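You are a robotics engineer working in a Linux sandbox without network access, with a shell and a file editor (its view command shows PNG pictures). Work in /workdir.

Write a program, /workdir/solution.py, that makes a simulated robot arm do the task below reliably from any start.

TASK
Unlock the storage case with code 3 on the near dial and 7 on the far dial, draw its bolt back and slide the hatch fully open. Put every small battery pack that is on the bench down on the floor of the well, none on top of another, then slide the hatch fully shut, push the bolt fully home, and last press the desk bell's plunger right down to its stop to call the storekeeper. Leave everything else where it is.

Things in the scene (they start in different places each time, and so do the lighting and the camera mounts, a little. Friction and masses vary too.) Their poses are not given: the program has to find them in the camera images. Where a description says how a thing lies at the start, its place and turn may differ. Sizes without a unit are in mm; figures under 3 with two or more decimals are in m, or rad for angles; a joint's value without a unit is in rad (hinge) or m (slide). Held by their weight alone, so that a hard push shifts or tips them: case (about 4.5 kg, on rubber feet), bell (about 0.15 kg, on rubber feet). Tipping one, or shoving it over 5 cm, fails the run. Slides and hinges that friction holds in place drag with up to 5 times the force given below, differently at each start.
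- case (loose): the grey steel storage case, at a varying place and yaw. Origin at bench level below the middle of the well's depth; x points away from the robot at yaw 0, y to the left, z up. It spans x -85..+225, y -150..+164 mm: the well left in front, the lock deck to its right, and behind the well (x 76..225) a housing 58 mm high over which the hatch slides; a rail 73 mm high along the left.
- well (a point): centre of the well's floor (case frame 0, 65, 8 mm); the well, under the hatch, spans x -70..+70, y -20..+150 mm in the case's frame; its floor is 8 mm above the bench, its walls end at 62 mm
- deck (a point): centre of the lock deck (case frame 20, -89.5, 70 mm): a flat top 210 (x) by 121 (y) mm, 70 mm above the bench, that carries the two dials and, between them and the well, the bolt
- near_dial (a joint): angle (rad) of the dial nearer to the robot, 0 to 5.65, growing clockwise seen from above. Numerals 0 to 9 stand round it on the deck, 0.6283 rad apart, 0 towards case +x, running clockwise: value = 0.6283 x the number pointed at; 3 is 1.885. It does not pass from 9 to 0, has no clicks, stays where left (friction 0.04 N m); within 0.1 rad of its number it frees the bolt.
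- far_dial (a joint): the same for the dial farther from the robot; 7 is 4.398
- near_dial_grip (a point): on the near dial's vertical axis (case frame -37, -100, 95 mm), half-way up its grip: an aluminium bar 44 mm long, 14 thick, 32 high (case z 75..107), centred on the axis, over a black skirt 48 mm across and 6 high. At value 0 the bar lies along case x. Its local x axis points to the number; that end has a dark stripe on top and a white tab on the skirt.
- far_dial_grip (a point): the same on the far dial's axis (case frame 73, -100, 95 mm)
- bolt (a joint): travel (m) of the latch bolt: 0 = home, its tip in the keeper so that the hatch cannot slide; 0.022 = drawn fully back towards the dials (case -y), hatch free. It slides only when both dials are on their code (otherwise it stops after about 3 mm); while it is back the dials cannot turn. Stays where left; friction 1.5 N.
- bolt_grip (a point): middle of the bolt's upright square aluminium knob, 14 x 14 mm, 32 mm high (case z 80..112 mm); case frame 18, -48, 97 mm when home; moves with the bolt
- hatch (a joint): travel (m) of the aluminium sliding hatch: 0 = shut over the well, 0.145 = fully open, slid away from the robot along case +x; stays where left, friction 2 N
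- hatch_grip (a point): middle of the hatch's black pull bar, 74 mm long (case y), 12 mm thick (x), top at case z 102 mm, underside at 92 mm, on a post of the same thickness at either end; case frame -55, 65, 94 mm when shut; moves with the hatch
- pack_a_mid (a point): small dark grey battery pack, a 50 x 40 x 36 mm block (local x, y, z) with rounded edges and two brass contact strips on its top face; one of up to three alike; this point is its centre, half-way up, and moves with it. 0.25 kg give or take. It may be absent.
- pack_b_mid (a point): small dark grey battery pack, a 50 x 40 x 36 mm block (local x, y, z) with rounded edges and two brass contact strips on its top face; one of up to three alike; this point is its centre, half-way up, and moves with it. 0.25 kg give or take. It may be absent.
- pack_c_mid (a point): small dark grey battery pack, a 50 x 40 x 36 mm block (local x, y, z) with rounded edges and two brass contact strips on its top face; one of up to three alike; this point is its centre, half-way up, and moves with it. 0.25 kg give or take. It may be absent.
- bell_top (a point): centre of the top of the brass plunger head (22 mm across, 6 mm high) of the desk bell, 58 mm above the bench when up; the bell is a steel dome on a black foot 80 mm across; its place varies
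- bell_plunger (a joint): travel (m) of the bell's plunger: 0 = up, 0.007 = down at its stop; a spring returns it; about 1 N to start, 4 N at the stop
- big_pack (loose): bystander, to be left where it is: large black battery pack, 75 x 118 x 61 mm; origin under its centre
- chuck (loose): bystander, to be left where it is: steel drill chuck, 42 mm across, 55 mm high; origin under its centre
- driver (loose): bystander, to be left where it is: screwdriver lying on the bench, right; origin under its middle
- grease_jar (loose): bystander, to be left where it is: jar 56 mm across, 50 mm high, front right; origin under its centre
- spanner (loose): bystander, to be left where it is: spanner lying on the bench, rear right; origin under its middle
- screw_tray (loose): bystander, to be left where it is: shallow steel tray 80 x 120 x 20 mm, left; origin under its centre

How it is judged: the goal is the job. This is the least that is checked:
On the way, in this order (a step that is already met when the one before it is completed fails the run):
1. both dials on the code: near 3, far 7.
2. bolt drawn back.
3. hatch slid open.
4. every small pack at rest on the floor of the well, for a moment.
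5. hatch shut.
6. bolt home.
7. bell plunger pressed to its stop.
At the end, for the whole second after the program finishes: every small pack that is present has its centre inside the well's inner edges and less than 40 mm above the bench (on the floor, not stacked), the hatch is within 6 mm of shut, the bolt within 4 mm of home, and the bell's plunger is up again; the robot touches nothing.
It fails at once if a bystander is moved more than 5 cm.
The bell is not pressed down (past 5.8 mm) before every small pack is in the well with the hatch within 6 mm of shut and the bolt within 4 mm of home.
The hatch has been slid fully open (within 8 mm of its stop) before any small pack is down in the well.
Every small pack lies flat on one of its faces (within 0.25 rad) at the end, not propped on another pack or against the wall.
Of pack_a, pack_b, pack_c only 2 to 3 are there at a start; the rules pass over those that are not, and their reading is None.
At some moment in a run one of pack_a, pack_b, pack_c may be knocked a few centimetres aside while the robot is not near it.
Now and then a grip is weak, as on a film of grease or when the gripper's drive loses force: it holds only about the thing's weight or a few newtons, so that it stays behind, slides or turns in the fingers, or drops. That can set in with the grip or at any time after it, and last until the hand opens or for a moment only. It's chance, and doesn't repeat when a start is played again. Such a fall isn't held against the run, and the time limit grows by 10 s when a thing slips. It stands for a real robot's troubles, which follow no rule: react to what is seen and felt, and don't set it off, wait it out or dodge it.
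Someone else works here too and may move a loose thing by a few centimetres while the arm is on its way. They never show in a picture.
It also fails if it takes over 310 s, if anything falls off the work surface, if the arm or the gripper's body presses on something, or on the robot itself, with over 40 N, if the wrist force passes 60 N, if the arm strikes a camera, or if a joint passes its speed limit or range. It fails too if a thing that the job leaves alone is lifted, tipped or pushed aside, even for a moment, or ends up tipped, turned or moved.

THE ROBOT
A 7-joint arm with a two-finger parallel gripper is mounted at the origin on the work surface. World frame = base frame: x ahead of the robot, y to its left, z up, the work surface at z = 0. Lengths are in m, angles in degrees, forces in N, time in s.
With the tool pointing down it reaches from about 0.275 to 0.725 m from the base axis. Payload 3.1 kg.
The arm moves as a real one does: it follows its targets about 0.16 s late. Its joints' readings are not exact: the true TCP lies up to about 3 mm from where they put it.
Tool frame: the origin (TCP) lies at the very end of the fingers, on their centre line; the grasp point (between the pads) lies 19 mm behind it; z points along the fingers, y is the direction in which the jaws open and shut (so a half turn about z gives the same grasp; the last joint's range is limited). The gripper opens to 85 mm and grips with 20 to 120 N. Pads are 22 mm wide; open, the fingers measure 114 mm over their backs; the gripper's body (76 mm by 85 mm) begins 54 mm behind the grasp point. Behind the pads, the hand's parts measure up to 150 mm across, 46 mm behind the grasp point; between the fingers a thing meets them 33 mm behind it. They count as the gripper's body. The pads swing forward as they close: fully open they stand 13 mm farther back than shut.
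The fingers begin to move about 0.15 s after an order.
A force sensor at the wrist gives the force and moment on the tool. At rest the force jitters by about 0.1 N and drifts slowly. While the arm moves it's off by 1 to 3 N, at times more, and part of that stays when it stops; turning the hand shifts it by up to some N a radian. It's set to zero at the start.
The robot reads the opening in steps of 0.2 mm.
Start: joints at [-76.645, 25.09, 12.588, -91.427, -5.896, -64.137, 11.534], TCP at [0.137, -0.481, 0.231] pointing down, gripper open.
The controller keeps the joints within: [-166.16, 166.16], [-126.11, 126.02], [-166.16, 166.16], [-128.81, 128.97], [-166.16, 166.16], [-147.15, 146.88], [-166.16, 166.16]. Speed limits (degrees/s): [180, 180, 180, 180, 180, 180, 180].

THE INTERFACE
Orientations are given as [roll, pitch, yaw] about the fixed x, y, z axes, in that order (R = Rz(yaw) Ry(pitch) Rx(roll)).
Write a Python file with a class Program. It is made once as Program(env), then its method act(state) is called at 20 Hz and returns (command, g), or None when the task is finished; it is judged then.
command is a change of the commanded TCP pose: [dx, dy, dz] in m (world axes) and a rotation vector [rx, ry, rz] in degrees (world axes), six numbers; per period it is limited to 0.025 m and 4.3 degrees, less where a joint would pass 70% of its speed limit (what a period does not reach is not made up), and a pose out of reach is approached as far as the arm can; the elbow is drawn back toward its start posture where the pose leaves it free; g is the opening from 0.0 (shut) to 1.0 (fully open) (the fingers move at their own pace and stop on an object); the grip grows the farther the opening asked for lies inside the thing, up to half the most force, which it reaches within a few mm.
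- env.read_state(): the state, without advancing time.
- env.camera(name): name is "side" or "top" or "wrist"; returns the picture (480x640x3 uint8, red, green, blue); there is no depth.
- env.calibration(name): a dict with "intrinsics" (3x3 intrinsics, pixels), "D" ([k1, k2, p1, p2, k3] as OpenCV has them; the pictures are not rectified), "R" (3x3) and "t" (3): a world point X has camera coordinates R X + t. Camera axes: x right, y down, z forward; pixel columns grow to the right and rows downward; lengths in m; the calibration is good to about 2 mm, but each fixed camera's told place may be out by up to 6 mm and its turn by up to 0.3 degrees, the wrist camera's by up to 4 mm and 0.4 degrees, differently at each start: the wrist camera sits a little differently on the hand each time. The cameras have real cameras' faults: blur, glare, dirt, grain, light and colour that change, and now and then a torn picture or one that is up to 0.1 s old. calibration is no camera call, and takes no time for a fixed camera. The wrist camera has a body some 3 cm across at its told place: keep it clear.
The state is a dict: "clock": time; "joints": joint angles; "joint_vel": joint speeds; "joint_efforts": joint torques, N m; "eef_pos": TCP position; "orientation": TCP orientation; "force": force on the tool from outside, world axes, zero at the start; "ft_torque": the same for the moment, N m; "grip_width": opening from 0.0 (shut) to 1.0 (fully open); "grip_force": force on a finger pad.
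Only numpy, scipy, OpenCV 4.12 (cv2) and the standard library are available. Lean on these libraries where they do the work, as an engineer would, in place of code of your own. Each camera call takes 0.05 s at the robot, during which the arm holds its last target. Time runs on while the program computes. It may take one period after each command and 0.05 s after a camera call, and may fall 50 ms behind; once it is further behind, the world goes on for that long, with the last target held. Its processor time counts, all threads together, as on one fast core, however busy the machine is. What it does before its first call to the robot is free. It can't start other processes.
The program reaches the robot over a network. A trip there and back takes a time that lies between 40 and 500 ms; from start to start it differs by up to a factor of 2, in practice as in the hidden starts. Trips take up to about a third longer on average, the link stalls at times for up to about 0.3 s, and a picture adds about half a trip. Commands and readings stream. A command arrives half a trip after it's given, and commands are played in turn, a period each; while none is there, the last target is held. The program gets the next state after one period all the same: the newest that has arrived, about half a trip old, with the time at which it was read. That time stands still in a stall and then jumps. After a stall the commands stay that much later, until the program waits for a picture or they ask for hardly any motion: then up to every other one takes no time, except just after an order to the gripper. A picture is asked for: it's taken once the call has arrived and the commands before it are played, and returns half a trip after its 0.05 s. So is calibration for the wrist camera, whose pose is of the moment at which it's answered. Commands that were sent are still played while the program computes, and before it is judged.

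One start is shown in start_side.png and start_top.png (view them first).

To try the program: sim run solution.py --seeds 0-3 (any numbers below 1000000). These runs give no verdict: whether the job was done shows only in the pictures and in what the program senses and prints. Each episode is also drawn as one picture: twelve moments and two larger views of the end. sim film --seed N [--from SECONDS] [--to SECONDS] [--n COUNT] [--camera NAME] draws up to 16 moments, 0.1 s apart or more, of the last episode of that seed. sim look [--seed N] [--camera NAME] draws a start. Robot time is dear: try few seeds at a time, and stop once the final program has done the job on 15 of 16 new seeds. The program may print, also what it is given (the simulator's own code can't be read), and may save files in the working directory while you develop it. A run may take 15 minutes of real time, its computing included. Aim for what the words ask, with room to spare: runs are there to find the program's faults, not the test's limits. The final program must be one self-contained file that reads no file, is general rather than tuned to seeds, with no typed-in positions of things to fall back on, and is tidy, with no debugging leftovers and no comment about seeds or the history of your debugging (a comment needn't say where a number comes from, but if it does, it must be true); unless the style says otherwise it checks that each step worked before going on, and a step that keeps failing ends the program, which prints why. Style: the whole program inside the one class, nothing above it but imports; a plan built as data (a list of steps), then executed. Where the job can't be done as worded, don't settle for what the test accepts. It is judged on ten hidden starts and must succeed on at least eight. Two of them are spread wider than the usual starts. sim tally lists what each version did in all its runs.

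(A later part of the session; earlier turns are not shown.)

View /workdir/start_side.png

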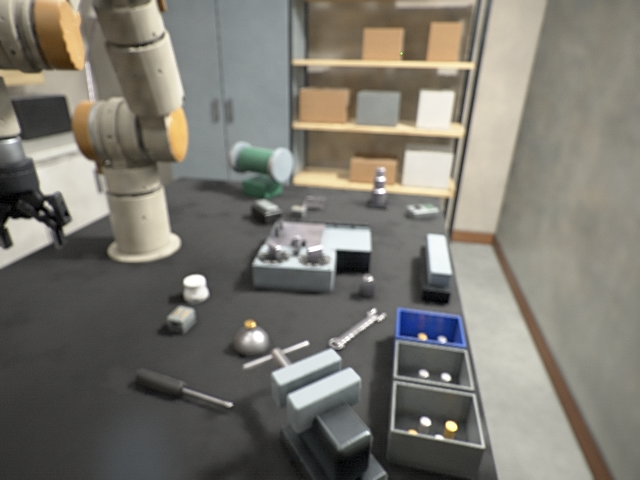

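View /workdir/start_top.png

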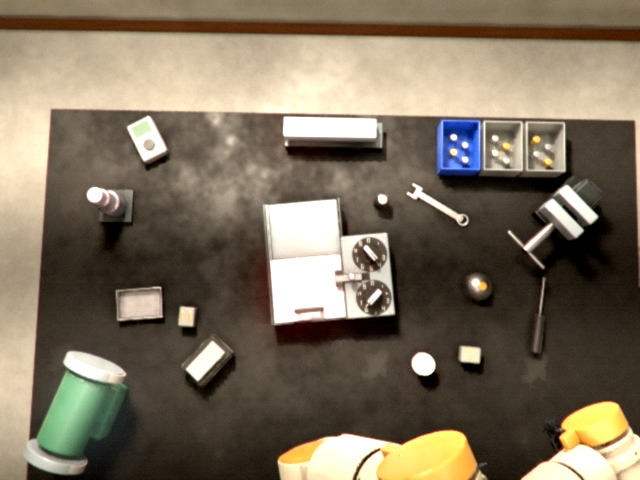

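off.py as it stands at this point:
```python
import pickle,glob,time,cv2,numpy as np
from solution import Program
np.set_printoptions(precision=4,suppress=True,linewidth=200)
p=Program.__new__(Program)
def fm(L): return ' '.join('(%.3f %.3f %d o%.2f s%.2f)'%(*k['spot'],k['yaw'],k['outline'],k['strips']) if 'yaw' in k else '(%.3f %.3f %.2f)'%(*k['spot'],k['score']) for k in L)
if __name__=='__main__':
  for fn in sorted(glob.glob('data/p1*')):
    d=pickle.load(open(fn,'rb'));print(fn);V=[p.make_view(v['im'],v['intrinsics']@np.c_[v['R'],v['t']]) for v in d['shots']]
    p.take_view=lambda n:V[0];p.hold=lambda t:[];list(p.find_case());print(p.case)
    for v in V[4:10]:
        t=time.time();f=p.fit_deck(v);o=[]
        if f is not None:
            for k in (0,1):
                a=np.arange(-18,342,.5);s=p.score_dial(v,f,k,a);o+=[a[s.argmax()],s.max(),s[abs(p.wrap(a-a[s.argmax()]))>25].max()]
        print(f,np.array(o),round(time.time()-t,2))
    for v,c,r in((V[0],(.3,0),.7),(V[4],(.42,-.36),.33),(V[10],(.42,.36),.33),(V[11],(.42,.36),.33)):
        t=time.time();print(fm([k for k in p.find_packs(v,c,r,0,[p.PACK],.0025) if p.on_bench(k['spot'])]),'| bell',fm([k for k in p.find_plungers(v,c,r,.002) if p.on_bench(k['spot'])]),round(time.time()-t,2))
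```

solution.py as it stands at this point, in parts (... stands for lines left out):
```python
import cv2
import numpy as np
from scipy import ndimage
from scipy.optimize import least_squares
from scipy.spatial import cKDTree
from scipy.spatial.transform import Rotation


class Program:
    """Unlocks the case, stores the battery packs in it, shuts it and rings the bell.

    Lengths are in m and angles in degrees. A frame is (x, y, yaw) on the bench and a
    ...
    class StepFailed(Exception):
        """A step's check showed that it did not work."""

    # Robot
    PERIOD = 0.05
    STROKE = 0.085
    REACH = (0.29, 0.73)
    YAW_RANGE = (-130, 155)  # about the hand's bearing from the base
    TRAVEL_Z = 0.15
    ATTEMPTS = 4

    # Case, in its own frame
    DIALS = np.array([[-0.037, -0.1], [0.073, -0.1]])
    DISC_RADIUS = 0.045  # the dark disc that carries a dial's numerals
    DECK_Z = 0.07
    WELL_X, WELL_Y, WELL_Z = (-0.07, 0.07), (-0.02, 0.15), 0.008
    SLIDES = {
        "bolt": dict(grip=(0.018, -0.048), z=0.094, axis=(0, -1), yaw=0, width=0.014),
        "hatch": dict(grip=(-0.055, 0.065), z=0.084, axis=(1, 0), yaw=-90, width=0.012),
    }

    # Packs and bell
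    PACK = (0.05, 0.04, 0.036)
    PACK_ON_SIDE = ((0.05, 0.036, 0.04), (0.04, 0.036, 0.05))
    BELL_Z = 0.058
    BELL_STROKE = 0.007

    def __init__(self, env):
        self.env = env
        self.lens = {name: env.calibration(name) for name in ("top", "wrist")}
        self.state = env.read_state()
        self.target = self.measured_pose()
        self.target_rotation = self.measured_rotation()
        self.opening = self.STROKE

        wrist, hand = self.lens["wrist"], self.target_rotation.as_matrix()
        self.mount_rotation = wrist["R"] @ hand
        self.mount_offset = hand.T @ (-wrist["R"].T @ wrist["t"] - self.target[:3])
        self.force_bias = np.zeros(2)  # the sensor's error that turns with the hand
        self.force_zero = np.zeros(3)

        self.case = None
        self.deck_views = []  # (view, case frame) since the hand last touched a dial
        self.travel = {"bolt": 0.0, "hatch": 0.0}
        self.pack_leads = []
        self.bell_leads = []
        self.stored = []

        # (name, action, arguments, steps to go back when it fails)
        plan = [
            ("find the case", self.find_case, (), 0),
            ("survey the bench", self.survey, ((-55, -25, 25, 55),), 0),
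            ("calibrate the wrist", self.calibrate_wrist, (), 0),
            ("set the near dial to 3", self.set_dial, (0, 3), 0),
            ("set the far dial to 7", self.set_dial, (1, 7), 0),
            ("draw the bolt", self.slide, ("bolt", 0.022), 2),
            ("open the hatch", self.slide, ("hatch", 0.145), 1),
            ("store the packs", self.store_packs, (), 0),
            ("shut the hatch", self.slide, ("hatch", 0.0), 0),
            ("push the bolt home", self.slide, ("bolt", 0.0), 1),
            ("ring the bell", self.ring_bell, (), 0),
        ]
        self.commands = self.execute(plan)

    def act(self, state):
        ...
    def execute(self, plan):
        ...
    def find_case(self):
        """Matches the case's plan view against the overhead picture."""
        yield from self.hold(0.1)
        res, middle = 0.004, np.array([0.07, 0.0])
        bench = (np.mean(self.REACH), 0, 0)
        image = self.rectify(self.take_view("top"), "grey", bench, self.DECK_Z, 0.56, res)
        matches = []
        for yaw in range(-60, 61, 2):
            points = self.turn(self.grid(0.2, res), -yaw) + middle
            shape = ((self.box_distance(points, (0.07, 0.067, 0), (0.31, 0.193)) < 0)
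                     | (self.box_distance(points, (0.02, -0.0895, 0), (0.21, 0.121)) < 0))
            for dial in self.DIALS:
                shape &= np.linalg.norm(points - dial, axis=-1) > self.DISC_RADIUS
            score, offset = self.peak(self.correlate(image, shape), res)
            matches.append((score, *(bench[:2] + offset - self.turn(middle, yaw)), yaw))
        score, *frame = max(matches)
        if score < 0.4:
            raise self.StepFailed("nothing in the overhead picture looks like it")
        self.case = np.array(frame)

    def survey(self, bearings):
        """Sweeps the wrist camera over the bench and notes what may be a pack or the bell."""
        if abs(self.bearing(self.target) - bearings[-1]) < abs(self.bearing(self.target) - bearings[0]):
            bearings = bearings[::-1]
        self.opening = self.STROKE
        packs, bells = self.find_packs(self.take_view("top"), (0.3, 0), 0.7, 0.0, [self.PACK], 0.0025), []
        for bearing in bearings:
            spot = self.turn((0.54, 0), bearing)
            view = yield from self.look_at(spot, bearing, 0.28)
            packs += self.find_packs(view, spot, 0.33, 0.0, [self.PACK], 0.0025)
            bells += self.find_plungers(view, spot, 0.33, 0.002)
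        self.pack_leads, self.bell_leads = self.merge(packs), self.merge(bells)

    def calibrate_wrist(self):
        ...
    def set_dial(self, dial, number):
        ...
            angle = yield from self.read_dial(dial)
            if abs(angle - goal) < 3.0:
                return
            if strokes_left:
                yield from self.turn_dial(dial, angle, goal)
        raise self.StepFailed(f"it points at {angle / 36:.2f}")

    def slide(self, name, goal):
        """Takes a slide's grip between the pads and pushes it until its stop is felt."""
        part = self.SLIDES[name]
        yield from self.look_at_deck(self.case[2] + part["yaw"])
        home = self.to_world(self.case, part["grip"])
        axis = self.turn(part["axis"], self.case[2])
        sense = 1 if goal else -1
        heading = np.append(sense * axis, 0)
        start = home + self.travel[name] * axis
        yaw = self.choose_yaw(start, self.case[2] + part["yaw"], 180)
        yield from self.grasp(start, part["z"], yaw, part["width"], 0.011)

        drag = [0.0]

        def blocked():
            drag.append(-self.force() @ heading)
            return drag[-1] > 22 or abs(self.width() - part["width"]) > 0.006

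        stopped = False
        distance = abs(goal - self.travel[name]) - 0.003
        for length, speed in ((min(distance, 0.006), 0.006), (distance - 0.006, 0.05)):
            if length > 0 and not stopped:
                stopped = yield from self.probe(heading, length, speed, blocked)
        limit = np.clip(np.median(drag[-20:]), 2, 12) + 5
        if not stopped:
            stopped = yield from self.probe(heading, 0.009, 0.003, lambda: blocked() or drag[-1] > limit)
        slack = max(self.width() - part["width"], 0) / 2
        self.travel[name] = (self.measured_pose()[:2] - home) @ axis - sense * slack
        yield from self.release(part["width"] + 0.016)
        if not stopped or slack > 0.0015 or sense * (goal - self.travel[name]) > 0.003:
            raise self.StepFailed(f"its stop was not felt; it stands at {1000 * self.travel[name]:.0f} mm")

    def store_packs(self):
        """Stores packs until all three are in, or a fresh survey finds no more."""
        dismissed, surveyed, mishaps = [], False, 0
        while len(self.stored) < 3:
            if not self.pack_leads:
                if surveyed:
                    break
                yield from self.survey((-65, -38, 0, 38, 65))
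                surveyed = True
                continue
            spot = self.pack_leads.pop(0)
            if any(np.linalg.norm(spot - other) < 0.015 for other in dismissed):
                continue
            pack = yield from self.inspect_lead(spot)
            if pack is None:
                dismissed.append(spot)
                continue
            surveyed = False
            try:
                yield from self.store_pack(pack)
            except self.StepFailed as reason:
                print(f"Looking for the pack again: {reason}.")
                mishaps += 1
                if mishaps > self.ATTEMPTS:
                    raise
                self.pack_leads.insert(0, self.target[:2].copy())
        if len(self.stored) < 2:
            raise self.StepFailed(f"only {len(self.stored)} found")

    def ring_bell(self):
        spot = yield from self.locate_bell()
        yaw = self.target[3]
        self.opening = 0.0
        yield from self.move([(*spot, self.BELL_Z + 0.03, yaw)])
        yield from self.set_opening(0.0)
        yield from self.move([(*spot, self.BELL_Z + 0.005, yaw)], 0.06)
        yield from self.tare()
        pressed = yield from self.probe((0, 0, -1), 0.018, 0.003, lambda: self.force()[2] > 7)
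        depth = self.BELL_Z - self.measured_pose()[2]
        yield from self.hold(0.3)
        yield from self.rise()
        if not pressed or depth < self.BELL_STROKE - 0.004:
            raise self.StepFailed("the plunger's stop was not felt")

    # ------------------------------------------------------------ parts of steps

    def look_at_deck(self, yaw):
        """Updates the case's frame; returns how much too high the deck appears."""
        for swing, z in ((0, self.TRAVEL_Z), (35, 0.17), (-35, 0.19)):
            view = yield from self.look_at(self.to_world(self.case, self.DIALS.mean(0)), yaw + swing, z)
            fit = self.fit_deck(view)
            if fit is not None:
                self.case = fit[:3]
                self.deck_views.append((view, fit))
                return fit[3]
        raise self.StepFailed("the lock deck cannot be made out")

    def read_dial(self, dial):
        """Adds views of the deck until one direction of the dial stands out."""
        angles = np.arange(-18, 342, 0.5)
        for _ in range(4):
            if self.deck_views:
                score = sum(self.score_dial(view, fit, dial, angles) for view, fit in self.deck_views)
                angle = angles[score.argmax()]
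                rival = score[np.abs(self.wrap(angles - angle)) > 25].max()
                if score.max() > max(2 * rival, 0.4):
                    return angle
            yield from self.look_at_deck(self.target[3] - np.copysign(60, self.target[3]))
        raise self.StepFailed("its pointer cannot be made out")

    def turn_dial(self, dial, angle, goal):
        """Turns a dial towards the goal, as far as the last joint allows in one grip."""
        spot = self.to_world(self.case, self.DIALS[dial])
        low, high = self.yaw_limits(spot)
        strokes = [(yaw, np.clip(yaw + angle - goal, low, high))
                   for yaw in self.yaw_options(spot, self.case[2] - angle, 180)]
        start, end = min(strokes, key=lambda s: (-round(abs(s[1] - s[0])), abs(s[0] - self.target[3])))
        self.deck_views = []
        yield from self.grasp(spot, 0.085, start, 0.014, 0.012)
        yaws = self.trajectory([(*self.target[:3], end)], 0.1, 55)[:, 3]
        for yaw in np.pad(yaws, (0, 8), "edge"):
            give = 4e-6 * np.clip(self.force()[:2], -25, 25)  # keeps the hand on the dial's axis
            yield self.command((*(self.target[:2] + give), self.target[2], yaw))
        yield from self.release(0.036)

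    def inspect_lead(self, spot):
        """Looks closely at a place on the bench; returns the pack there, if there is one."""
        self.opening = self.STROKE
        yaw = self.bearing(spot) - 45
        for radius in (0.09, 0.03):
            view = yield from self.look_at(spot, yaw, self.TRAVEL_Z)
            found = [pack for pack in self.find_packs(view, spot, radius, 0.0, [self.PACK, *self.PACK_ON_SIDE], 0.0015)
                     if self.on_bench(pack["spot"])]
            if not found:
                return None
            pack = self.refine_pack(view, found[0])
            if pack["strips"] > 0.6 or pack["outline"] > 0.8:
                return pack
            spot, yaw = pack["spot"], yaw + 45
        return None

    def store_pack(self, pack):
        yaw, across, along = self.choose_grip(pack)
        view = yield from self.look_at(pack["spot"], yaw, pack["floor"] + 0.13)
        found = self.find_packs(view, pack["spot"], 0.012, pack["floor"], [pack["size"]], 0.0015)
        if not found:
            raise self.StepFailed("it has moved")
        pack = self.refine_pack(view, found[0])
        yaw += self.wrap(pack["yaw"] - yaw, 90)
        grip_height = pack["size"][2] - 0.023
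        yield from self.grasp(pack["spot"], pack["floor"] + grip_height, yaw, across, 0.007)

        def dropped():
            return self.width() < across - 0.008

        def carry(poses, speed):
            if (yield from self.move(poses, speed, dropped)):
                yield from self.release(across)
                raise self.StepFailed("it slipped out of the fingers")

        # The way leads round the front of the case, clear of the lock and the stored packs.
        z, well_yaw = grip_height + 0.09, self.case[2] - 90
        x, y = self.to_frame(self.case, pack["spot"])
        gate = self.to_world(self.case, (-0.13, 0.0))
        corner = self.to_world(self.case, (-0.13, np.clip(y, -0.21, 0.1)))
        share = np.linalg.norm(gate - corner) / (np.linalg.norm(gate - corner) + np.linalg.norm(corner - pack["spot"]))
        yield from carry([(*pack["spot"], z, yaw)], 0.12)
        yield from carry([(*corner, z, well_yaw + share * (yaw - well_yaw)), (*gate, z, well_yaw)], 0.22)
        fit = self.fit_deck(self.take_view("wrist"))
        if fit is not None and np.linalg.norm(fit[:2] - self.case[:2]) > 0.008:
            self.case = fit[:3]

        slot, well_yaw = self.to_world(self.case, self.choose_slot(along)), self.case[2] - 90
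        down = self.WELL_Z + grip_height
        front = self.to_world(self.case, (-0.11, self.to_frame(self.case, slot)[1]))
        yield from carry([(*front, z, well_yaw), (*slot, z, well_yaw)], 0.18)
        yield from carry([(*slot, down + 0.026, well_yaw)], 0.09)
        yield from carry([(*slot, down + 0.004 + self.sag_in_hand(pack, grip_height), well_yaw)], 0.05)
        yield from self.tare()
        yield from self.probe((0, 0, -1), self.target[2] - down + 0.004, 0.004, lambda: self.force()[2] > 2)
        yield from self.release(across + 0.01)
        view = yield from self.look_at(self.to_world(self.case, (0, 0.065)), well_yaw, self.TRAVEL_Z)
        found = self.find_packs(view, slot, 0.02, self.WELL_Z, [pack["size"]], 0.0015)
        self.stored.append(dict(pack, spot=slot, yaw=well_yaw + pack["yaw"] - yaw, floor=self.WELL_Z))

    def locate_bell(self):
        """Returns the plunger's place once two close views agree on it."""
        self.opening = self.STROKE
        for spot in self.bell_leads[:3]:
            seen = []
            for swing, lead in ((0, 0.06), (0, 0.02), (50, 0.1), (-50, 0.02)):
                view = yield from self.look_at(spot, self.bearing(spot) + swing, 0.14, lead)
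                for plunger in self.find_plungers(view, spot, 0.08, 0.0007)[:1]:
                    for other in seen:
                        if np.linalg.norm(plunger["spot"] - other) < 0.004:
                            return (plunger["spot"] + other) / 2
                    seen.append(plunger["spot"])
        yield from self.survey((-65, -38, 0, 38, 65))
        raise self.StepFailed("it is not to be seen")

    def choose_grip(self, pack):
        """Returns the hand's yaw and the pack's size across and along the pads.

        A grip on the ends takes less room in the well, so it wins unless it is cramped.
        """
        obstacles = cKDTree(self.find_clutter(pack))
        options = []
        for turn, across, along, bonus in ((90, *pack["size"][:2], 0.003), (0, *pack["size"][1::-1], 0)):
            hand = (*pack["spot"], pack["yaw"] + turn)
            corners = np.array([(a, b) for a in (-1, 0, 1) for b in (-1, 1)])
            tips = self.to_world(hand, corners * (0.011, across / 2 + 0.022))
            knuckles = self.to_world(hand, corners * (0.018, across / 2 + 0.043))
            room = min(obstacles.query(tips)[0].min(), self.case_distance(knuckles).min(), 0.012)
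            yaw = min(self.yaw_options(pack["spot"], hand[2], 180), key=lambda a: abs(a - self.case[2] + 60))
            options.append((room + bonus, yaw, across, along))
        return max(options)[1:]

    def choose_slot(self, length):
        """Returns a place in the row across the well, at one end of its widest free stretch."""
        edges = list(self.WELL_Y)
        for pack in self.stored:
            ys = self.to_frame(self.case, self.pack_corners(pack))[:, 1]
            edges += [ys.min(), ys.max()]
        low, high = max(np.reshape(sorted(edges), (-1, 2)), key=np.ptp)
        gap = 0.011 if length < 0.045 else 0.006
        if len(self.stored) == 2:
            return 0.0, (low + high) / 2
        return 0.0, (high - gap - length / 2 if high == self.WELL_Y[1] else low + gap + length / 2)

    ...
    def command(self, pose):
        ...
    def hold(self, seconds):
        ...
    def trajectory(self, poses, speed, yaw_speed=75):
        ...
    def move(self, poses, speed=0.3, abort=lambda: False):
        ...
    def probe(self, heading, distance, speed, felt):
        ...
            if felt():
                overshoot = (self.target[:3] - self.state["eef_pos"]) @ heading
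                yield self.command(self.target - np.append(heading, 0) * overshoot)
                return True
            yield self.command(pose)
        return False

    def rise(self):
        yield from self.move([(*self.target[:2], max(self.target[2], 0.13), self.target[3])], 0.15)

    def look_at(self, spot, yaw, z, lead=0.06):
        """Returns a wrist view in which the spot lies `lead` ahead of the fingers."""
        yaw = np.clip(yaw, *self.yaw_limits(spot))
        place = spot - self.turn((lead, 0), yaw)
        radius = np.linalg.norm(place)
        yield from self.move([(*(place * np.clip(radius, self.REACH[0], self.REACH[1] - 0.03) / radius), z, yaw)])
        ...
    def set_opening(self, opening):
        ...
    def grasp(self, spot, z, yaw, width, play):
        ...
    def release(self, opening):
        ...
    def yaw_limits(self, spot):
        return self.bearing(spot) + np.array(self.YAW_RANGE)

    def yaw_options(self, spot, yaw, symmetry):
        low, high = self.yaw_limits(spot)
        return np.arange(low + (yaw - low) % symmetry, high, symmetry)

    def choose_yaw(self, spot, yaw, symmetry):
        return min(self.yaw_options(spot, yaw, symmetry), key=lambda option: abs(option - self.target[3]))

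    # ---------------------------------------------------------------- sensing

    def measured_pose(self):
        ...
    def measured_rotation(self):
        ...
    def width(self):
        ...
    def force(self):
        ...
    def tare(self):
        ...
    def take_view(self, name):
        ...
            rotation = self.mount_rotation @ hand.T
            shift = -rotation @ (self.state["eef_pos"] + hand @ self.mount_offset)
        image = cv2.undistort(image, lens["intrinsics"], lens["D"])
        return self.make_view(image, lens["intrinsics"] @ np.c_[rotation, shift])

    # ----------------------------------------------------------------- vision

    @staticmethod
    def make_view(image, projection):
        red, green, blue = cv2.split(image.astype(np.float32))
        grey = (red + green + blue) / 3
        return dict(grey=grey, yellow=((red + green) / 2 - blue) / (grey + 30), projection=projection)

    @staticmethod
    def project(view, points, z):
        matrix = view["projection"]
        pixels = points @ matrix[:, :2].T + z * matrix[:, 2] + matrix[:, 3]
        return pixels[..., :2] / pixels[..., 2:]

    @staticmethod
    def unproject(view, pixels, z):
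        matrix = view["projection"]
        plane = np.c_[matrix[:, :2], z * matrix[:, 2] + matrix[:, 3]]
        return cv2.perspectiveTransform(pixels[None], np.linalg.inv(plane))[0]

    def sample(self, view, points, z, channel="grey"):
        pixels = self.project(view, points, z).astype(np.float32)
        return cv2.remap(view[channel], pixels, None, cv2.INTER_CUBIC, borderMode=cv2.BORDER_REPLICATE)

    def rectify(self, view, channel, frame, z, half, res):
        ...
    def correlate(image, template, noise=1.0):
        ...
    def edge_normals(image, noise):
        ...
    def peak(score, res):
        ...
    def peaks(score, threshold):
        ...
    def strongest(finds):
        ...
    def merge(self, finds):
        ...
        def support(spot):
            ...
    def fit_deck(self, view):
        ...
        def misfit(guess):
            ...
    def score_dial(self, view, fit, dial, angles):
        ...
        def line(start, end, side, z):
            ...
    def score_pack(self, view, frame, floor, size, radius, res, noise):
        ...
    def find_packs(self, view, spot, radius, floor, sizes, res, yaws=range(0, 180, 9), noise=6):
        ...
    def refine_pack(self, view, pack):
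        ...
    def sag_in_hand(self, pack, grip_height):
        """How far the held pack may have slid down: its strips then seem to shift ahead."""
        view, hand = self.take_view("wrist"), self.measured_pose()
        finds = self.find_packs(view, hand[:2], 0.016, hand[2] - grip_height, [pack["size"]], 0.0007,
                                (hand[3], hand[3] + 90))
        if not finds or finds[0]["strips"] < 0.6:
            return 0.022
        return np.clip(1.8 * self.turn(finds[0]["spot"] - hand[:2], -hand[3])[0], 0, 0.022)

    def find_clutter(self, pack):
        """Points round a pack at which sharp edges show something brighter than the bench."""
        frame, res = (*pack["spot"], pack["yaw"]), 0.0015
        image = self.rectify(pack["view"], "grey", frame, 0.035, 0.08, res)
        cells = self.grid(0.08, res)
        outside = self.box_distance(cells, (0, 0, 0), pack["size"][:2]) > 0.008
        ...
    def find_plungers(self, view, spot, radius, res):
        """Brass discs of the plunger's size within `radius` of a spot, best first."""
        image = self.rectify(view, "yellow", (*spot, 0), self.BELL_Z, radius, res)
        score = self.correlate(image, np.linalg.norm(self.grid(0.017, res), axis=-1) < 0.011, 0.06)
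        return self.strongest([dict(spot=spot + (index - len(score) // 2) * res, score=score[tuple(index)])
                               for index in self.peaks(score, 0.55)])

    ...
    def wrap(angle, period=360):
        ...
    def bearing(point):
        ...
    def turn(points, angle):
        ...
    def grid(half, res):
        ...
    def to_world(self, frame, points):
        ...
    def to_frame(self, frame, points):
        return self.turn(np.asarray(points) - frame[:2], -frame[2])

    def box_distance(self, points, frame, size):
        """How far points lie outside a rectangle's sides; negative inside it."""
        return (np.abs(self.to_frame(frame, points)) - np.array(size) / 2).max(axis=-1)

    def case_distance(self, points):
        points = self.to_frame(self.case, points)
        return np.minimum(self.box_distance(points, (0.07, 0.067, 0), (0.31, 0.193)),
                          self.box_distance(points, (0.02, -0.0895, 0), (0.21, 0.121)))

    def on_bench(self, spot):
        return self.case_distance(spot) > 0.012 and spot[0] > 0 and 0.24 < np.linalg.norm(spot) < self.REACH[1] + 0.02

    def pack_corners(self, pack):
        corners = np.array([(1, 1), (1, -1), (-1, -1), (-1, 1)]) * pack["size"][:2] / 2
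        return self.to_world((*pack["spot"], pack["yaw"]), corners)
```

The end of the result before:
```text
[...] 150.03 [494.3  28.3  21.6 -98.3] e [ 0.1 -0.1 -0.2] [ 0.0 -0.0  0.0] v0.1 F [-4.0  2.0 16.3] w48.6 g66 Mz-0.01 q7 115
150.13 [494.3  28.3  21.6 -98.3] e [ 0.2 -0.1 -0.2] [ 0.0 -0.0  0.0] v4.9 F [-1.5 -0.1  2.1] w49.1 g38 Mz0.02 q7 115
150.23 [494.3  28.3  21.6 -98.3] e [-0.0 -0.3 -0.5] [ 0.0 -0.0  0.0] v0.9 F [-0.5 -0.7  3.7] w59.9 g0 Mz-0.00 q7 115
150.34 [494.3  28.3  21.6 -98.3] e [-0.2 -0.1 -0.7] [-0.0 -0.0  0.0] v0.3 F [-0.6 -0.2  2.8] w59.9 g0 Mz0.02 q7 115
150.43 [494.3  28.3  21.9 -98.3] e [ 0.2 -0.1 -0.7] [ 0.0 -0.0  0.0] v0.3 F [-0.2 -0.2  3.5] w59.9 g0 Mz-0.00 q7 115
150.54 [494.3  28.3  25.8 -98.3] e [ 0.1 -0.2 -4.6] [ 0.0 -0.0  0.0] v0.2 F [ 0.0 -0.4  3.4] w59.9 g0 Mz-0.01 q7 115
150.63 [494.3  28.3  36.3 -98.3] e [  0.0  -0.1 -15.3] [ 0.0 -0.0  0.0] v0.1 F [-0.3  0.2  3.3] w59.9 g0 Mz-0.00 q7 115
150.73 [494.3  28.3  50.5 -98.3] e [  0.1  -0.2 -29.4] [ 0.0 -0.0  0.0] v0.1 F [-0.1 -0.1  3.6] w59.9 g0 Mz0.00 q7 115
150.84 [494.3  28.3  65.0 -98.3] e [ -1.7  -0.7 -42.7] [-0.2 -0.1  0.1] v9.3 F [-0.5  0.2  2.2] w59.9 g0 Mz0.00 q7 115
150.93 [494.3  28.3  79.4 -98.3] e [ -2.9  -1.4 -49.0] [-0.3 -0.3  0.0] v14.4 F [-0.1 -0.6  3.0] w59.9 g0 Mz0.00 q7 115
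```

```bash
cd /workdir; cat > ed.py <<'E'
import re
class Ed:
    def __init__(s): s.s=open('solution.py').read()
    def rep(s,a,b):
        assert s.s.count(a)==1,(s.s.count(a),a); s.s=s.s.replace(a,b)
    def fn(s,name,new):
        m=re.search(r'    def %s\(.*?\n\n(?=    (def |@|# ---))|    def %s\(.*\Z'%(name,name),s.s,re.S);assert m,name
        s.s=s.s[:m.start()]+(new.strip('\n')+'\n\n' if new else '')+s.s[m.end():]
    def save(s): open('solution.py','w').write(s.s.rstrip('\n')+'\n')
E
python3 - <<'E'
from ed import Ed
e=Ed()
e.rep("from scipy.spatial import cKDTree\n","")
e.rep('''yaw=0, width=0.014),''','''yaw=0, width=0.014, speed=0.01),''')
e.rep('''yaw=-90, width=0.012),
    }
''','''yaw=-90, width=0.012, speed=0.05),
    }
    BODY, DECK = (-0.085, 0.225, -0.029, 0.164), (-0.085, 0.125, -0.15, -0.029)
    OPEN_CASE = (  # outlines (x from, x to, y from, y to) and their heights
        (BODY, 0.062), (WELL_X + WELL_Y, 0.062), (DECK, DECK_Z),
        ((-0.085, 0.225, 0.156, 0.164), 0.073),  # rail
        ((0.07, 0.225, -0.025, 0.155), 0.068),  # hatch
        ((0.084, 0.096, 0.028, 0.102), 0.102),  # pull bar
        ((-0.06, 0.096, -0.123, -0.063), 0.112),  # dials and bolt knob
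    )
''')
e.rep('''        self.stored = []
''','''        self.stored = []
        self.pack_count = 2  # at least this many are there
''')
e.rep('''packs, bells = self.find_packs(self.take_view("top"), (0.3, 0), 0.7, 0.0, [self.PACK], 0.0025), []''',
'''packs, bells = self.find_packs(self.take_view("top"), (0.3, 0), 0.7, 0.0, [self.PACK], 0.0025), []''')
e.rep("def survey(self, bearings):","def survey(self, bearings, sizes):")
e.rep("0.33, 0.0, [self.PACK], 0.0025)","0.33, 0.0, sizes, 0.0025)")
e.rep("((-55, -25, 25, 55),), 0)","((-55, -25, 25, 55), [self.PACK]), 0)")
e.fn('slide','''
    def slide(self, name, goal):
        """Takes a slide's grip between the pads and pushes it until its stop is felt."""
        part = self.SLIDES[name]
        yield from self.look_at_deck(self.case[2] + part["yaw"])
        self.deck_views = []
        home = self.to_world(self.case, part["grip"])
        axis = self.turn(part["axis"], self.case[2])
        sense = 1 if goal else -1
        heading = np.append(sense * axis, 0)
        yield from self.grasp(home + self.travel[name] * axis, part["z"], self.case[2] + part["yaw"],
                              part["width"], 0.011)
        drag, limit = [0.0], 20

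        def held_up():
            drag.append(-self.force() @ heading)
            return drag[-1] > limit or abs(self.width() - part["width"]) > 0.006

        stopped = False
        distance = abs(goal - self.travel[name]) - 0.002
        for length, speed in ((min(distance, 0.02), 0.01), (distance - 0.02, 0.05)):
            if length > 0.001 and not stopped:
                stopped = yield from self.probe(heading, length, speed, held_up, yielding=True)
        if not stopped:
            limit = np.clip(np.median(drag[-20:]), 2, 12) + 5 if distance > 0.008 else 15
            stopped = yield from self.probe(heading, 0.018, 0.004, held_up, yielding=True)
        slack = max(self.width() - part["width"], 0) / 2
        self.travel[name] = (self.measured_pose()[:2] - home) @ axis - sense * slack
        yield from self.release(part["width"] + 0.02)
        if not stopped or slack > 0.0015 or sense * (goal - self.travel[name]) > 0.003:
            raise self.StepFailed(f"its stop was not felt; it stands at {1000 * self.travel[name]:.0f} mm")
''')
e.rep(", speed=0.01),","),");e.rep(", speed=0.05),","),")
e.fn('store_packs','''
    def store_packs(self):
        """Stores packs until all three are in, or a fresh survey finds no more."""
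        dismissed, surveyed, mishaps = [], False, 0
        while len(self.stored) < 3:
            if not self.pack_leads:
                if surveyed:
                    break
                yield from self.survey(self.FULL_SWEEP, [self.PACK, *self.PACK_ON_SIDE])
                surveyed = True
                continue
            spot = self.pack_leads.pop(0)
            if any(np.linalg.norm(spot - other) < 0.015 for other in dismissed):
                continue
            pack = yield from self.inspect_lead(spot)
            if pack is None:
                dismissed.append(spot)
                continue
            surveyed = False
            self.pack_count = max(self.pack_count, len(self.stored) + 1)
            try:
                yield from self.store_pack(pack)
            except self.StepFailed as reason:
                self.pack_leads.insert(0, self.target[:2].copy())
                mishaps += 1
                if mishaps == self.ATTEMPTS:
                    raise
                print(f"Looking for the pack again: {reason}.")
        if len(self.stored) < self.pack_count:
            raise self.StepFailed(f"only {len(self.stored)} of at least {self.pack_count} can be found")
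''')
e.rep('''    ATTEMPTS = 4
''','''    FULL_SWEEP = (-65, -38, 0, 38, 65)  # bearings from which the wrist camera sees all of the bench
    ATTEMPTS = 4
''')
e.fn('ring_bell','''
    def ring_bell(self):
        spot = yield from self.locate_bell()
        yaw = self.target[3]
        self.opening = 0.0
        yield from self.move([(*spot, self.target[2], yaw), (*spot, self.BELL_Z + 0.03, yaw)], 0.15)
        yield from self.move([(*spot, self.BELL_Z + 0.005, yaw)], 0.05)
        yield from self.tare()
        pressed = yield from self.probe(self.DOWN, 0.018, 0.003, lambda: self.force()[2] > 7)
        depth = self.BELL_Z - self.measured_pose()[2]
        yield from self.rise()
        yield from self.move([self.target])
        if not pressed or depth < self.BELL_STROKE - 0.004:
            raise self.StepFailed("the plunger's stop was not felt")
''')
e.rep('''    TRAVEL_Z = 0.15
''','''    TRAVEL_Z = 0.15
    DOWN = np.array([0.0, 0.0, -1.0])
''')
e.rep('''        yaws = self.trajectory([(*self.target[:3], end)], 0.1, 55)[:, 3]
        for yaw in np.pad(yaws, (0, 8), "edge"):
            give = 4e-6 * np.clip(self.force()[:2], -25, 25)  # keeps the hand on the dial's axis
            yield self.command((*(self.target[:2] + give), self.target[2], yaw))
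''','''        yaws = self.trajectory([(*self.target[:3], end)], 0.1, 45)[:, 3]
        for yaw in np.pad(yaws, (0, 20), "edge"):
            yield self.command((*(self.target[:3] + self.give()), yaw))
            if abs(self.measured_pose()[3] - end) < 1.0:
                break
''')
e.rep("self.grasp(spot, 0.085, start, 0.014, 0.012)","self.grasp(spot, 0.085, start, 0.014, 0.012, squeeze=0.002)")
e.fn('inspect_lead','''
    def inspect_lead(self, spot):
        """Looks closely near a spot; returns the unstored pack there, if there is one.

        A view from above gives its place. Two more from the sides confirm it, and give
        its height and the things that stand round it.
        """
        self.opening = self.STROKE
        yaw = np.clip(self.target[3], self.bearing(spot) - 90, self.bearing(spot) - 50)
        for _ in range(2):
            above = yield from self.look_at(spot, yaw, 0.16, (0.07, 0))
            pack = self.nearest_pack(above, spot)
            if pack is None:
                return None
            if np.linalg.norm(pack["spot"] - spot) < 0.02:
                break
            spot = pack["spot"]
        views, sightings = [above], [pack]
        for side in (0.045, -0.045):
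            views.append((yield from self.look_at(pack["spot"], yaw, 0.19, (0.11, side))))
            finds = self.find_packs(views[-1], pack["spot"], 0.015, pack["floor"], [pack["size"]], 0.001, [pack["yaw"]])
            sightings += [self.refine_pack(find) for find in finds[:1]]
        if len(sightings) < 2 or not any(seen["strips"] > 0.6 or seen["outline"] > 0.82 for seen in sightings):
            return None
        height = self.triangulate_height(sightings) - pack["size"][2]
        floor = self.WELL_Z if self.in_well(pack["spot"]) else 0.0
        if height > floor + 0.009:
            if self.on_bench(pack["spot"]) and all(seen["strips"] < 0.6 for seen in sightings):
                return None
            floor = height
        pixel = self.project(above, pack["spot"][None], pack["floor"] + pack["size"][2])
        pack.update(spot=self.unproject(above, pixel, floor + pack["size"][2])[0], floor=floor)
        return dict(pack, clutter=self.find_clutter(views, pack))
''')
e.fn('store_pack','''
    def store_pack(self, pack):
        room, yaw, across, along, depth, play = self.choose_grip(pack)
        if pack["floor"] == self.WELL_Z and (room < 0.003 or len(self.stored) == 2):
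            self.stored.append(pack)  # it fell in and lies flat, where it is best left
            return
        grip_height = pack["size"][2] - depth
        yield from self.grasp(pack["spot"], pack["floor"] + grip_height, yaw, across, play)

        def dropped():
            return self.width() < across - 0.007

        def carry(poses, speed, settle=True):
            if (yield from (self.move if settle else self.follow)(poses, speed, dropped)):
                where = self.measured_pose()
                yield from self.move([where], 0.2)
                yield from self.rise()
                raise self.StepFailed("it slipped out of the fingers")

        z = grip_height + 0.09
        yield from carry([(*pack["spot"], z, yaw)], 0.1, settle=False)
        if not self.in_well(pack["spot"]):
            yield from carry(self.way_to_case(), 0.22)
            fit = self.fit_deck(self.take_view("wrist"))
            if fit is not None and np.linalg.norm(fit[:2] - self.case[:2]) > 0.006:
                self.update_case(fit[:3])

        x, y, turn = self.choose_slot(across, along, self.WELL_Z + grip_height)
        slot, slot_yaw = self.to_world(self.case, (x, y)), self.case[2] + turn
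        front = [] if self.in_well(pack["spot"]) else [(*self.to_world(self.case, (-0.11, y)), z, slot_yaw)]
        down = self.WELL_Z + grip_height
        yield from carry([*front, (*slot, z, slot_yaw)], 0.18)
        yield from carry([(*slot, down + 0.028, slot_yaw)], 0.09)
        yield from carry([(*slot, down + 0.005 + self.sag_in_hand(pack, grip_height), slot_yaw)], 0.04)
        yield from self.tare()
        landed = yield from self.probe(self.DOWN, self.target[2] - down + 0.006, 0.004,
                                       lambda: self.force()[2] > 2 or dropped())
        landed = landed and not dropped() and abs(self.measured_pose()[2] - down) < 0.004
        yield from self.release(across + 0.01)

        view = yield from self.look_at(slot, slot_yaw, self.TRAVEL_Z, (0.08, 0))
        finds = self.find_packs(view, slot, 0.005, self.WELL_Z, [pack["size"]], 0.001, (slot_yaw, slot_yaw + 90))
        if not (landed and finds):
            raise self.StepFailed("it may not lie where it was set down")
        self.stored.append(finds[0])

    def way_to_case(self):
        """Poses that lead round the case's near corner to its front, clear of the lock."""
        *start, z, start_yaw = self.target
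        end, end_yaw = self.to_world(self.case, (-0.13, 0.0)), self.case[2] - 90
        corner = self.to_world(self.case, (-0.13, np.clip(self.to_frame(self.case, start)[1], -0.21, 0.2)))
        first, second = np.linalg.norm(corner - start), np.linalg.norm(end - corner)
        return [(*corner, z, (start_yaw * second + end_yaw * first) / (first + second)), (*end, z, end_yaw)]
''')
e.rep('''                self.case = fit[:3]
                self.deck_views''','''                self.update_case(fit[:3])
                self.deck_views''')
e.rep('''    def read_dial(self''','''    def update_case(self, frame):
        for pack in self.stored:
            pack["spot"] = self.to_world(frame, self.to_frame(self.case, pack["spot"]))
            pack["yaw"] += frame[2] - self.case[2]
        self.case = frame

    def read_dial(self''')
e.fn('locate_bell','''
    def locate_bell(self):
        """Returns the plunger's place once two views agree. They are oblique, to avoid glare."""
        self.opening = self.STROKE
        for spot in self.bell_leads[:3]:
            seen = []
            for lead in ((0.08, -0.12), (0.08, 0.12), (0.15, 0.08), (0.15, -0.08), (0.02, -0.17), (0.0, 0.0)):
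                view = yield from self.look_at(spot, self.bearing(spot), 0.18, lead)
                for plunger in self.find_plungers(view, spot, 0.09, 0.001)[:2]:
                    for other in seen:
                        if np.linalg.norm(plunger["spot"] - other) < 0.006:
                            return (plunger["spot"] + other) / 2
                    seen.append(plunger["spot"])
        yield from self.survey(self.FULL_SWEEP, [])
        raise self.StepFailed("it is not to be seen")
''')
e.fn('choose_grip','''
    def choose_grip(self, pack):
        """Returns (room, yaw, size across the pads, size along them, depth, play).

        A deep grip on the pack's ends with the jaws well open wins unless it is cramped.
        """
        obstacles = np.vstack([pack["clutter"], self.known_obstacles()])
        length, breadth, height = pack["size"]
        options = []
        for turn, across, along, bonus in ((90, length, breadth, 0.003), (0, breadth, length, 0)):
            yaw = min(self.yaw_options(pack["spot"], pack["yaw"] + turn, 180), key=lambda a: abs(a - self.target[3]))
            for depth, play in ((0.023, 0.007), (0.023, 0.004), (0.016, 0.004)):
                z = pack["floor"] + height - depth
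                room = self.hand_room(obstacles, pack["spot"], z, yaw, across + 2 * play)
                options.append((min(room, 0.007) + bonus + (depth + play) / 4, room, yaw, across, along, depth, play))
        return max(options)[1:]
''')
e.fn('choose_slot','''
    def choose_slot(self, across, along, z):
        """Returns the (x, y, yaw) of the hand in the case's frame for setting a pack down.

        The packs form a row across the well: first its two ends, then the roomiest place left.
        """
        obstacles = self.known_obstacles()
        obstacles[:, :2] = self.to_frame(self.case, obstacles[:, :2])
        obstacles = obstacles[self.box_distance(obstacles[:, :2], self.WELL_X + self.WELL_Y) < 0.03]
        middle = np.array([0, np.mean(self.WELL_Y)])
        offsets = self.grid(0.06, 0.002)[::3].reshape(-1, 2)
        gap = 0.02 if len(self.stored) == 2 else 0.011 if along < 0.045 else 0.006
        options = []
        for yaw, bonus in ((-90, 0.003), (0, 0)):
            local = self.turn(obstacles[:, :2] - (middle + offsets)[:, None], -yaw)
            pack_room = self.box_distance(local, self.centred((along, across))).min(-1)
            hand_room = self.hand_room(obstacles, middle + offsets, z, yaw, across + 0.01)
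            score = (np.minimum(pack_room, gap) + 10 * np.minimum(np.minimum(hand_room, pack_room), 0.004)
                     + 0.05 * np.abs(offsets[:, 1] + 0.001) - 0.3 * np.abs(offsets[:, 0]) + bonus)
            options.append((score.max(), *(middle + offsets[score.argmax()]), yaw))
        return max(options)[1:]
''')
e.fn('move','''
    def follow(self, poses, speed, abort=lambda: False):
        for pose in self.trajectory(poses, speed):
            if abort():
                return True
            yield self.command(pose)
        return False

    def move(self, poses, speed=0.3, abort=lambda: False):
        """Moves through free space and comes to rest at the last pose; True if aborted."""
        goal = np.array(poses[-1], float)
        for _ in range(3):
            if (yield from self.follow(poses, speed, abort)):
                return True
            sent, before = self.state["clock"], self.state
            while self.state["clock"] < sent + 2.5:
                yield self.command(self.target)
                if self.state["clock"] < before["clock"] + 0.09:
                    continue
                still = np.linalg.norm(self.state["eef_pos"] - before["eef_pos"]) < 0.0006
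                tilt = (self.measured_rotation() * self.target_rotation.inv()).magnitude()
                if still and np.linalg.norm(self.state["eef_pos"] - goal[:3]) < 0.0018 and tilt < 0.008:
                    return abort()
                if still and self.state["clock"] > sent + 1.4:
                    break
                before = self.state
            # The controller's target is not where it was thought to be.
            self.target, self.target_rotation = self.measured_pose(), self.measured_rotation()
            poses = [goal]
        return abort()
''')
e.fn('probe','''
    def probe(self, heading, distance, speed, felt, yielding=False):
        """Moves straight on until something is felt, True if so; may yield to forces from the side."""
        path = self.trajectory([self.target + np.append(heading, 0) * distance], speed)
        for step in np.diff(np.pad(path, ((0, 8), (0, 0)), "edge"), axis=0, prepend=[self.target]):
            if felt():
                return True
            if yielding:
                step[:3] += self.give() - (self.give() @ heading) * heading
            yield self.command(self.target + step)
        return False

    def give(self):
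        """One period's shift along the force on the hand; the arm is stiffest vertically."""
        return np.clip(self.force(), -30, 30) * (6e-6, 6e-6, 3e-6)
''')
e.fn('rise','''
    def rise(self):
        yield from self.follow([(*self.target[:2], max(self.target[2], 0.135), self.target[3])], 0.12)
''')
e.fn('look_at','''
    def look_at(self, spot, yaw, z, lead=(0.06, 0)):
        """Returns a wrist view in which the spot lies `lead` (ahead, left) of the fingers."""
        yaw = np.clip(yaw, *self.yaw_limits(spot))
        place = spot - self.turn(lead, yaw)
        radius = np.linalg.norm(place)
        yield from self.move([(*(place * np.clip(radius, self.REACH[0], self.REACH[1] - 0.03) / radius), z, yaw)])
        return self.take_view("wrist")
''')
e.fn('grasp','''
    def grasp(self, spot, z, yaw, width, play, squeeze=0.012):
        """Comes down over a thing with `play` on either side of it and grips it."""
        self.opening = width + 2 * play
        yield from self.follow([(*spot, max(z + 0.04, self.TRAVEL_Z), yaw)], 0.25)
        yield from self.move([(*spot, z + 0.04, yaw)], 0.12)
        yield from self.tare()
        if (yield from self.probe(self.DOWN, 0.04, 0.03, lambda: self.force()[2] > 6)):
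            yield from self.rise()
            raise self.StepFailed("the fingers met something on the way down")
        yield from self.tare()
        for self.opening in np.arange(width + 0.008, width - 0.001, -0.0015):
            yield self.command(self.target)
        yield from self.set_opening(width - squeeze)
        found = self.width()
        if abs(found - width) > 0.006:
            yield from self.release(width + 2 * play)
            raise self.StepFailed(f"the fingers closed to {1000 * found:.0f} mm, not {1000 * width:.0f} mm")
''')
e.fn('choose_yaw','')
e.fn('refine_pack','''
    def refine_pack(self, pack):
        yaws = pack["yaw"] + np.arange(-6, 7)
        finds = self.find_packs(pack["view"], pack["spot"], 0.005, pack["floor"], [pack["size"]], 0.0005, yaws, 3)
        return finds[0] if finds else pack

    def nearest_pack(self, view, spot):
        """The likeliest unstored pack near a spot; it may have fallen over or onto something."""
        for floor in (0.004, 0.04):
            finds = self.find_packs(view, spot, 0.11, floor, [self.PACK, *self.PACK_ON_SIDE], 0.002)
            finds = [find for find in finds if (self.on_bench(find["spot"]) or self.in_well(find["spot"]))
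                     and all(np.linalg.norm(find["spot"] - pack["spot"]) > 0.025 for pack in self.stored)]
            if finds:
                best = max(finds, key=lambda find: min(find["score"], 1) - 2 * np.linalg.norm(find["spot"] - spot))
                faces = [self.refine_pack(dict(best, size=size, score=0)) for size in (best["size"], self.PACK)]
                return max(faces, key=lambda face: face["score"])
        return None

    def triangulate_height(self, sightings):
        """The height at which the lines of sight to the middle of a pack's top come closest."""
        def spread(z):
            spots = [self.unproject(seen["view"], self.project(seen["view"], seen["spot"][None], top), z)
                     for seen in sightings]
            return np.var(spots, axis=0).sum()

        top = sightings[0]["floor"] + sightings[0]["size"][2]
        return min(np.arange(0, 0.13, 0.001), key=spread)
''')
e.rep('''finds[0]["strips"] < 0.6:''','''finds[0]["strips"] < 0.45:''')
e.fn('find_clutter','''
    def find_clutter(self, views, pack):
        """(x, y, z) of raised edges on the bench round a pack, on which all the views agree."""
        frame, half, res = (*pack["spot"], pack["yaw"]), 0.09, 0.0015
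        cells = self.grid(half, res)
        spots = self.to_world(frame, cells)
        around = (self.box_distance(cells, self.centred(pack["size"])) > 0.008) & (self.case_distance(spots) > 0.005)
        points = []
        for z in np.arange(0.018, 0.125, 0.006):
            first, *others = (np.array(self.edge_normals(self.rectify(view, "grey", frame, z, half, res), 12))
                              for view in views)
            agreement = cv2.blur(np.min([(first * other).sum(0) for other in others], axis=0), (2, 2))
            points += [(*spot, z) for spot in spots[around & (agreement > 0.7)]]
        return np.reshape(points, (-1, 3))
''')
e.rep("(*spot, 0), self.BELL_Z, radius, res)","(*spot, 0), self.BELL_Z - 0.001, radius, res)")
e.rep("< 0.011, 0.06)","< 0.011, 0.045)")
e.rep('''            shape = ((self.box_distance(points, (0.07, 0.067, 0), (0.31, 0.193)) < 0)
                     | (self.box_distance(points, (0.02, -0.0895, 0), (0.21, 0.121)) < 0))
''','''            shape = (self.box_distance(points, self.BODY) < 0) | (self.box_distance(points, self.DECK) < 0)
''')
e.fn('box_distance','''
    @staticmethod
    def centred(size):
        return -size[0] / 2, size[0] / 2, -size[1] / 2, size[1] / 2

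    @staticmethod
    def box_distance(points, box):
        """How far points lie outside the sides of (x from, x to, y from, y to); negative inside."""
        x, y = points[..., 0], points[..., 1]
        return np.maximum(np.maximum(box[0] - x, x - box[1]), np.maximum(box[2] - y, y - box[3]))
''')
e.fn('case_distance','''
    def case_distance(self, points):
        points = self.to_frame(self.case, points)
        return np.minimum(self.box_distance(points, self.BODY), self.box_distance(points, self.DECK))

    def in_well(self, spot):
        return self.box_distance(self.to_frame(self.case, spot), self.WELL_X + self.WELL_Y) < 0
''')
e.fn('pack_corners','''
    def known_obstacles(self):
        """(x, y, z) points along the top edges of the open case and of the packs in it."""
        boxes = [(self.case, box, z) for box, z in self.OPEN_CASE]
        boxes += [((*pack["spot"], pack["yaw"]), self.centred(pack["size"]), pack["floor"] + pack["size"][2])
                  for pack in self.stored]
        points = []
        for frame, (x0, x1, y0, y1), z in boxes:
            corners = self.to_world(frame, [(x0, y0), (x1, y0), (x1, y1), (x0, y1)])
            for start, end in zip(corners, np.roll(corners, 1, axis=0)):
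                points += [(*spot, z) for spot in np.linspace(start, end, int(np.linalg.norm(end - start) / 0.008) + 2)]
        return np.array(points)

    def hand_room(self, obstacles, spots, z, yaw, opening):
        """The sideways gap between obstacle points and the hand at each of the spots."""
        above = obstacles[:, 2] - z
        half_x = np.interp(above, (0.03, 0.045, 0.066, 0.07), (0.011, 0.02, 0.02, 0.038))
        half_y = np.interp(above, (0, 0.025, 0.045, 0.1), (0.012, 0.0145, 0.033, 0.038)) + opening / 2
        local = self.turn(obstacles[:, :2] - spots[..., None, :], -yaw)
        return self.box_distance(local, (-half_x, half_x, -half_y, half_y))[..., above > -0.002].min(-1, initial=1.0)
''')
e.save()
h=open('harness.txt').read()
h=h.replace("merge find_packs find_plungers","merge nearest_pack triangulate_height find_plungers").replace("if k!='view'","if k not in('view','clutter')")
open('harness.txt','w').write(h)
E
python3 - <<'E'
from off import *
p.case=np.array([.5,0,5.])
for seq in ([(.05,.04)]*3,[(.04,.05)]*3,[(.05,.04),(.04,.05),(.05,.04)],[(.05,.04),(.05,.04),(.04,.05)],[(.04,.05),(.05,.04),(.05,.04)]):
    p.stored=[]
    for ac,al in seq:
        t=time.time();x,y,yaw=p.choose_slot(ac,al,.021);print((round(x,3),round(y,3),yaw,round(time.time()-t,2)),end='')
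        p.stored.append(dict(spot=p.to_world(p.case,(x,y)),yaw=5+yaw,size=(al,ac,.036),floor=.008))
    print()
E
```

```text
(np.float64(0.0), np.float64(0.119), -90, 0.06)(np.float64(0.0), np.float64(0.011), -90, 0.05)(np.float64(0.0), np.float64(0.065), -90, 0.05)
(np.float64(0.0), np.float64(0.119), -90, 0.03)(np.float64(0.0), np.float64(0.011), -90, 0.04)(np.float64(0.0), np.float64(0.065), -90, 0.04)
(np.float64(0.0), np.float64(0.119), -90, 0.03)(np.float64(0.0), np.float64(0.011), -90, 0.04)(np.float64(0.0), np.float64(0.067), -90, 0.05)
(np.float64(0.0), np.float64(0.119), -90, 0.04)(np.float64(0.0), np.float64(0.011), -90, 0.04)(np.float64(0.0), np.float64(0.065), -90, 0.04)
(np.float64(0.0), np.float64(0.119), -90, 0.04)(np.float64(0.0), np.float64(0.011), -90, 0.04)(np.float64(0.0), np.float64(0.063), -90, 0.04)
```

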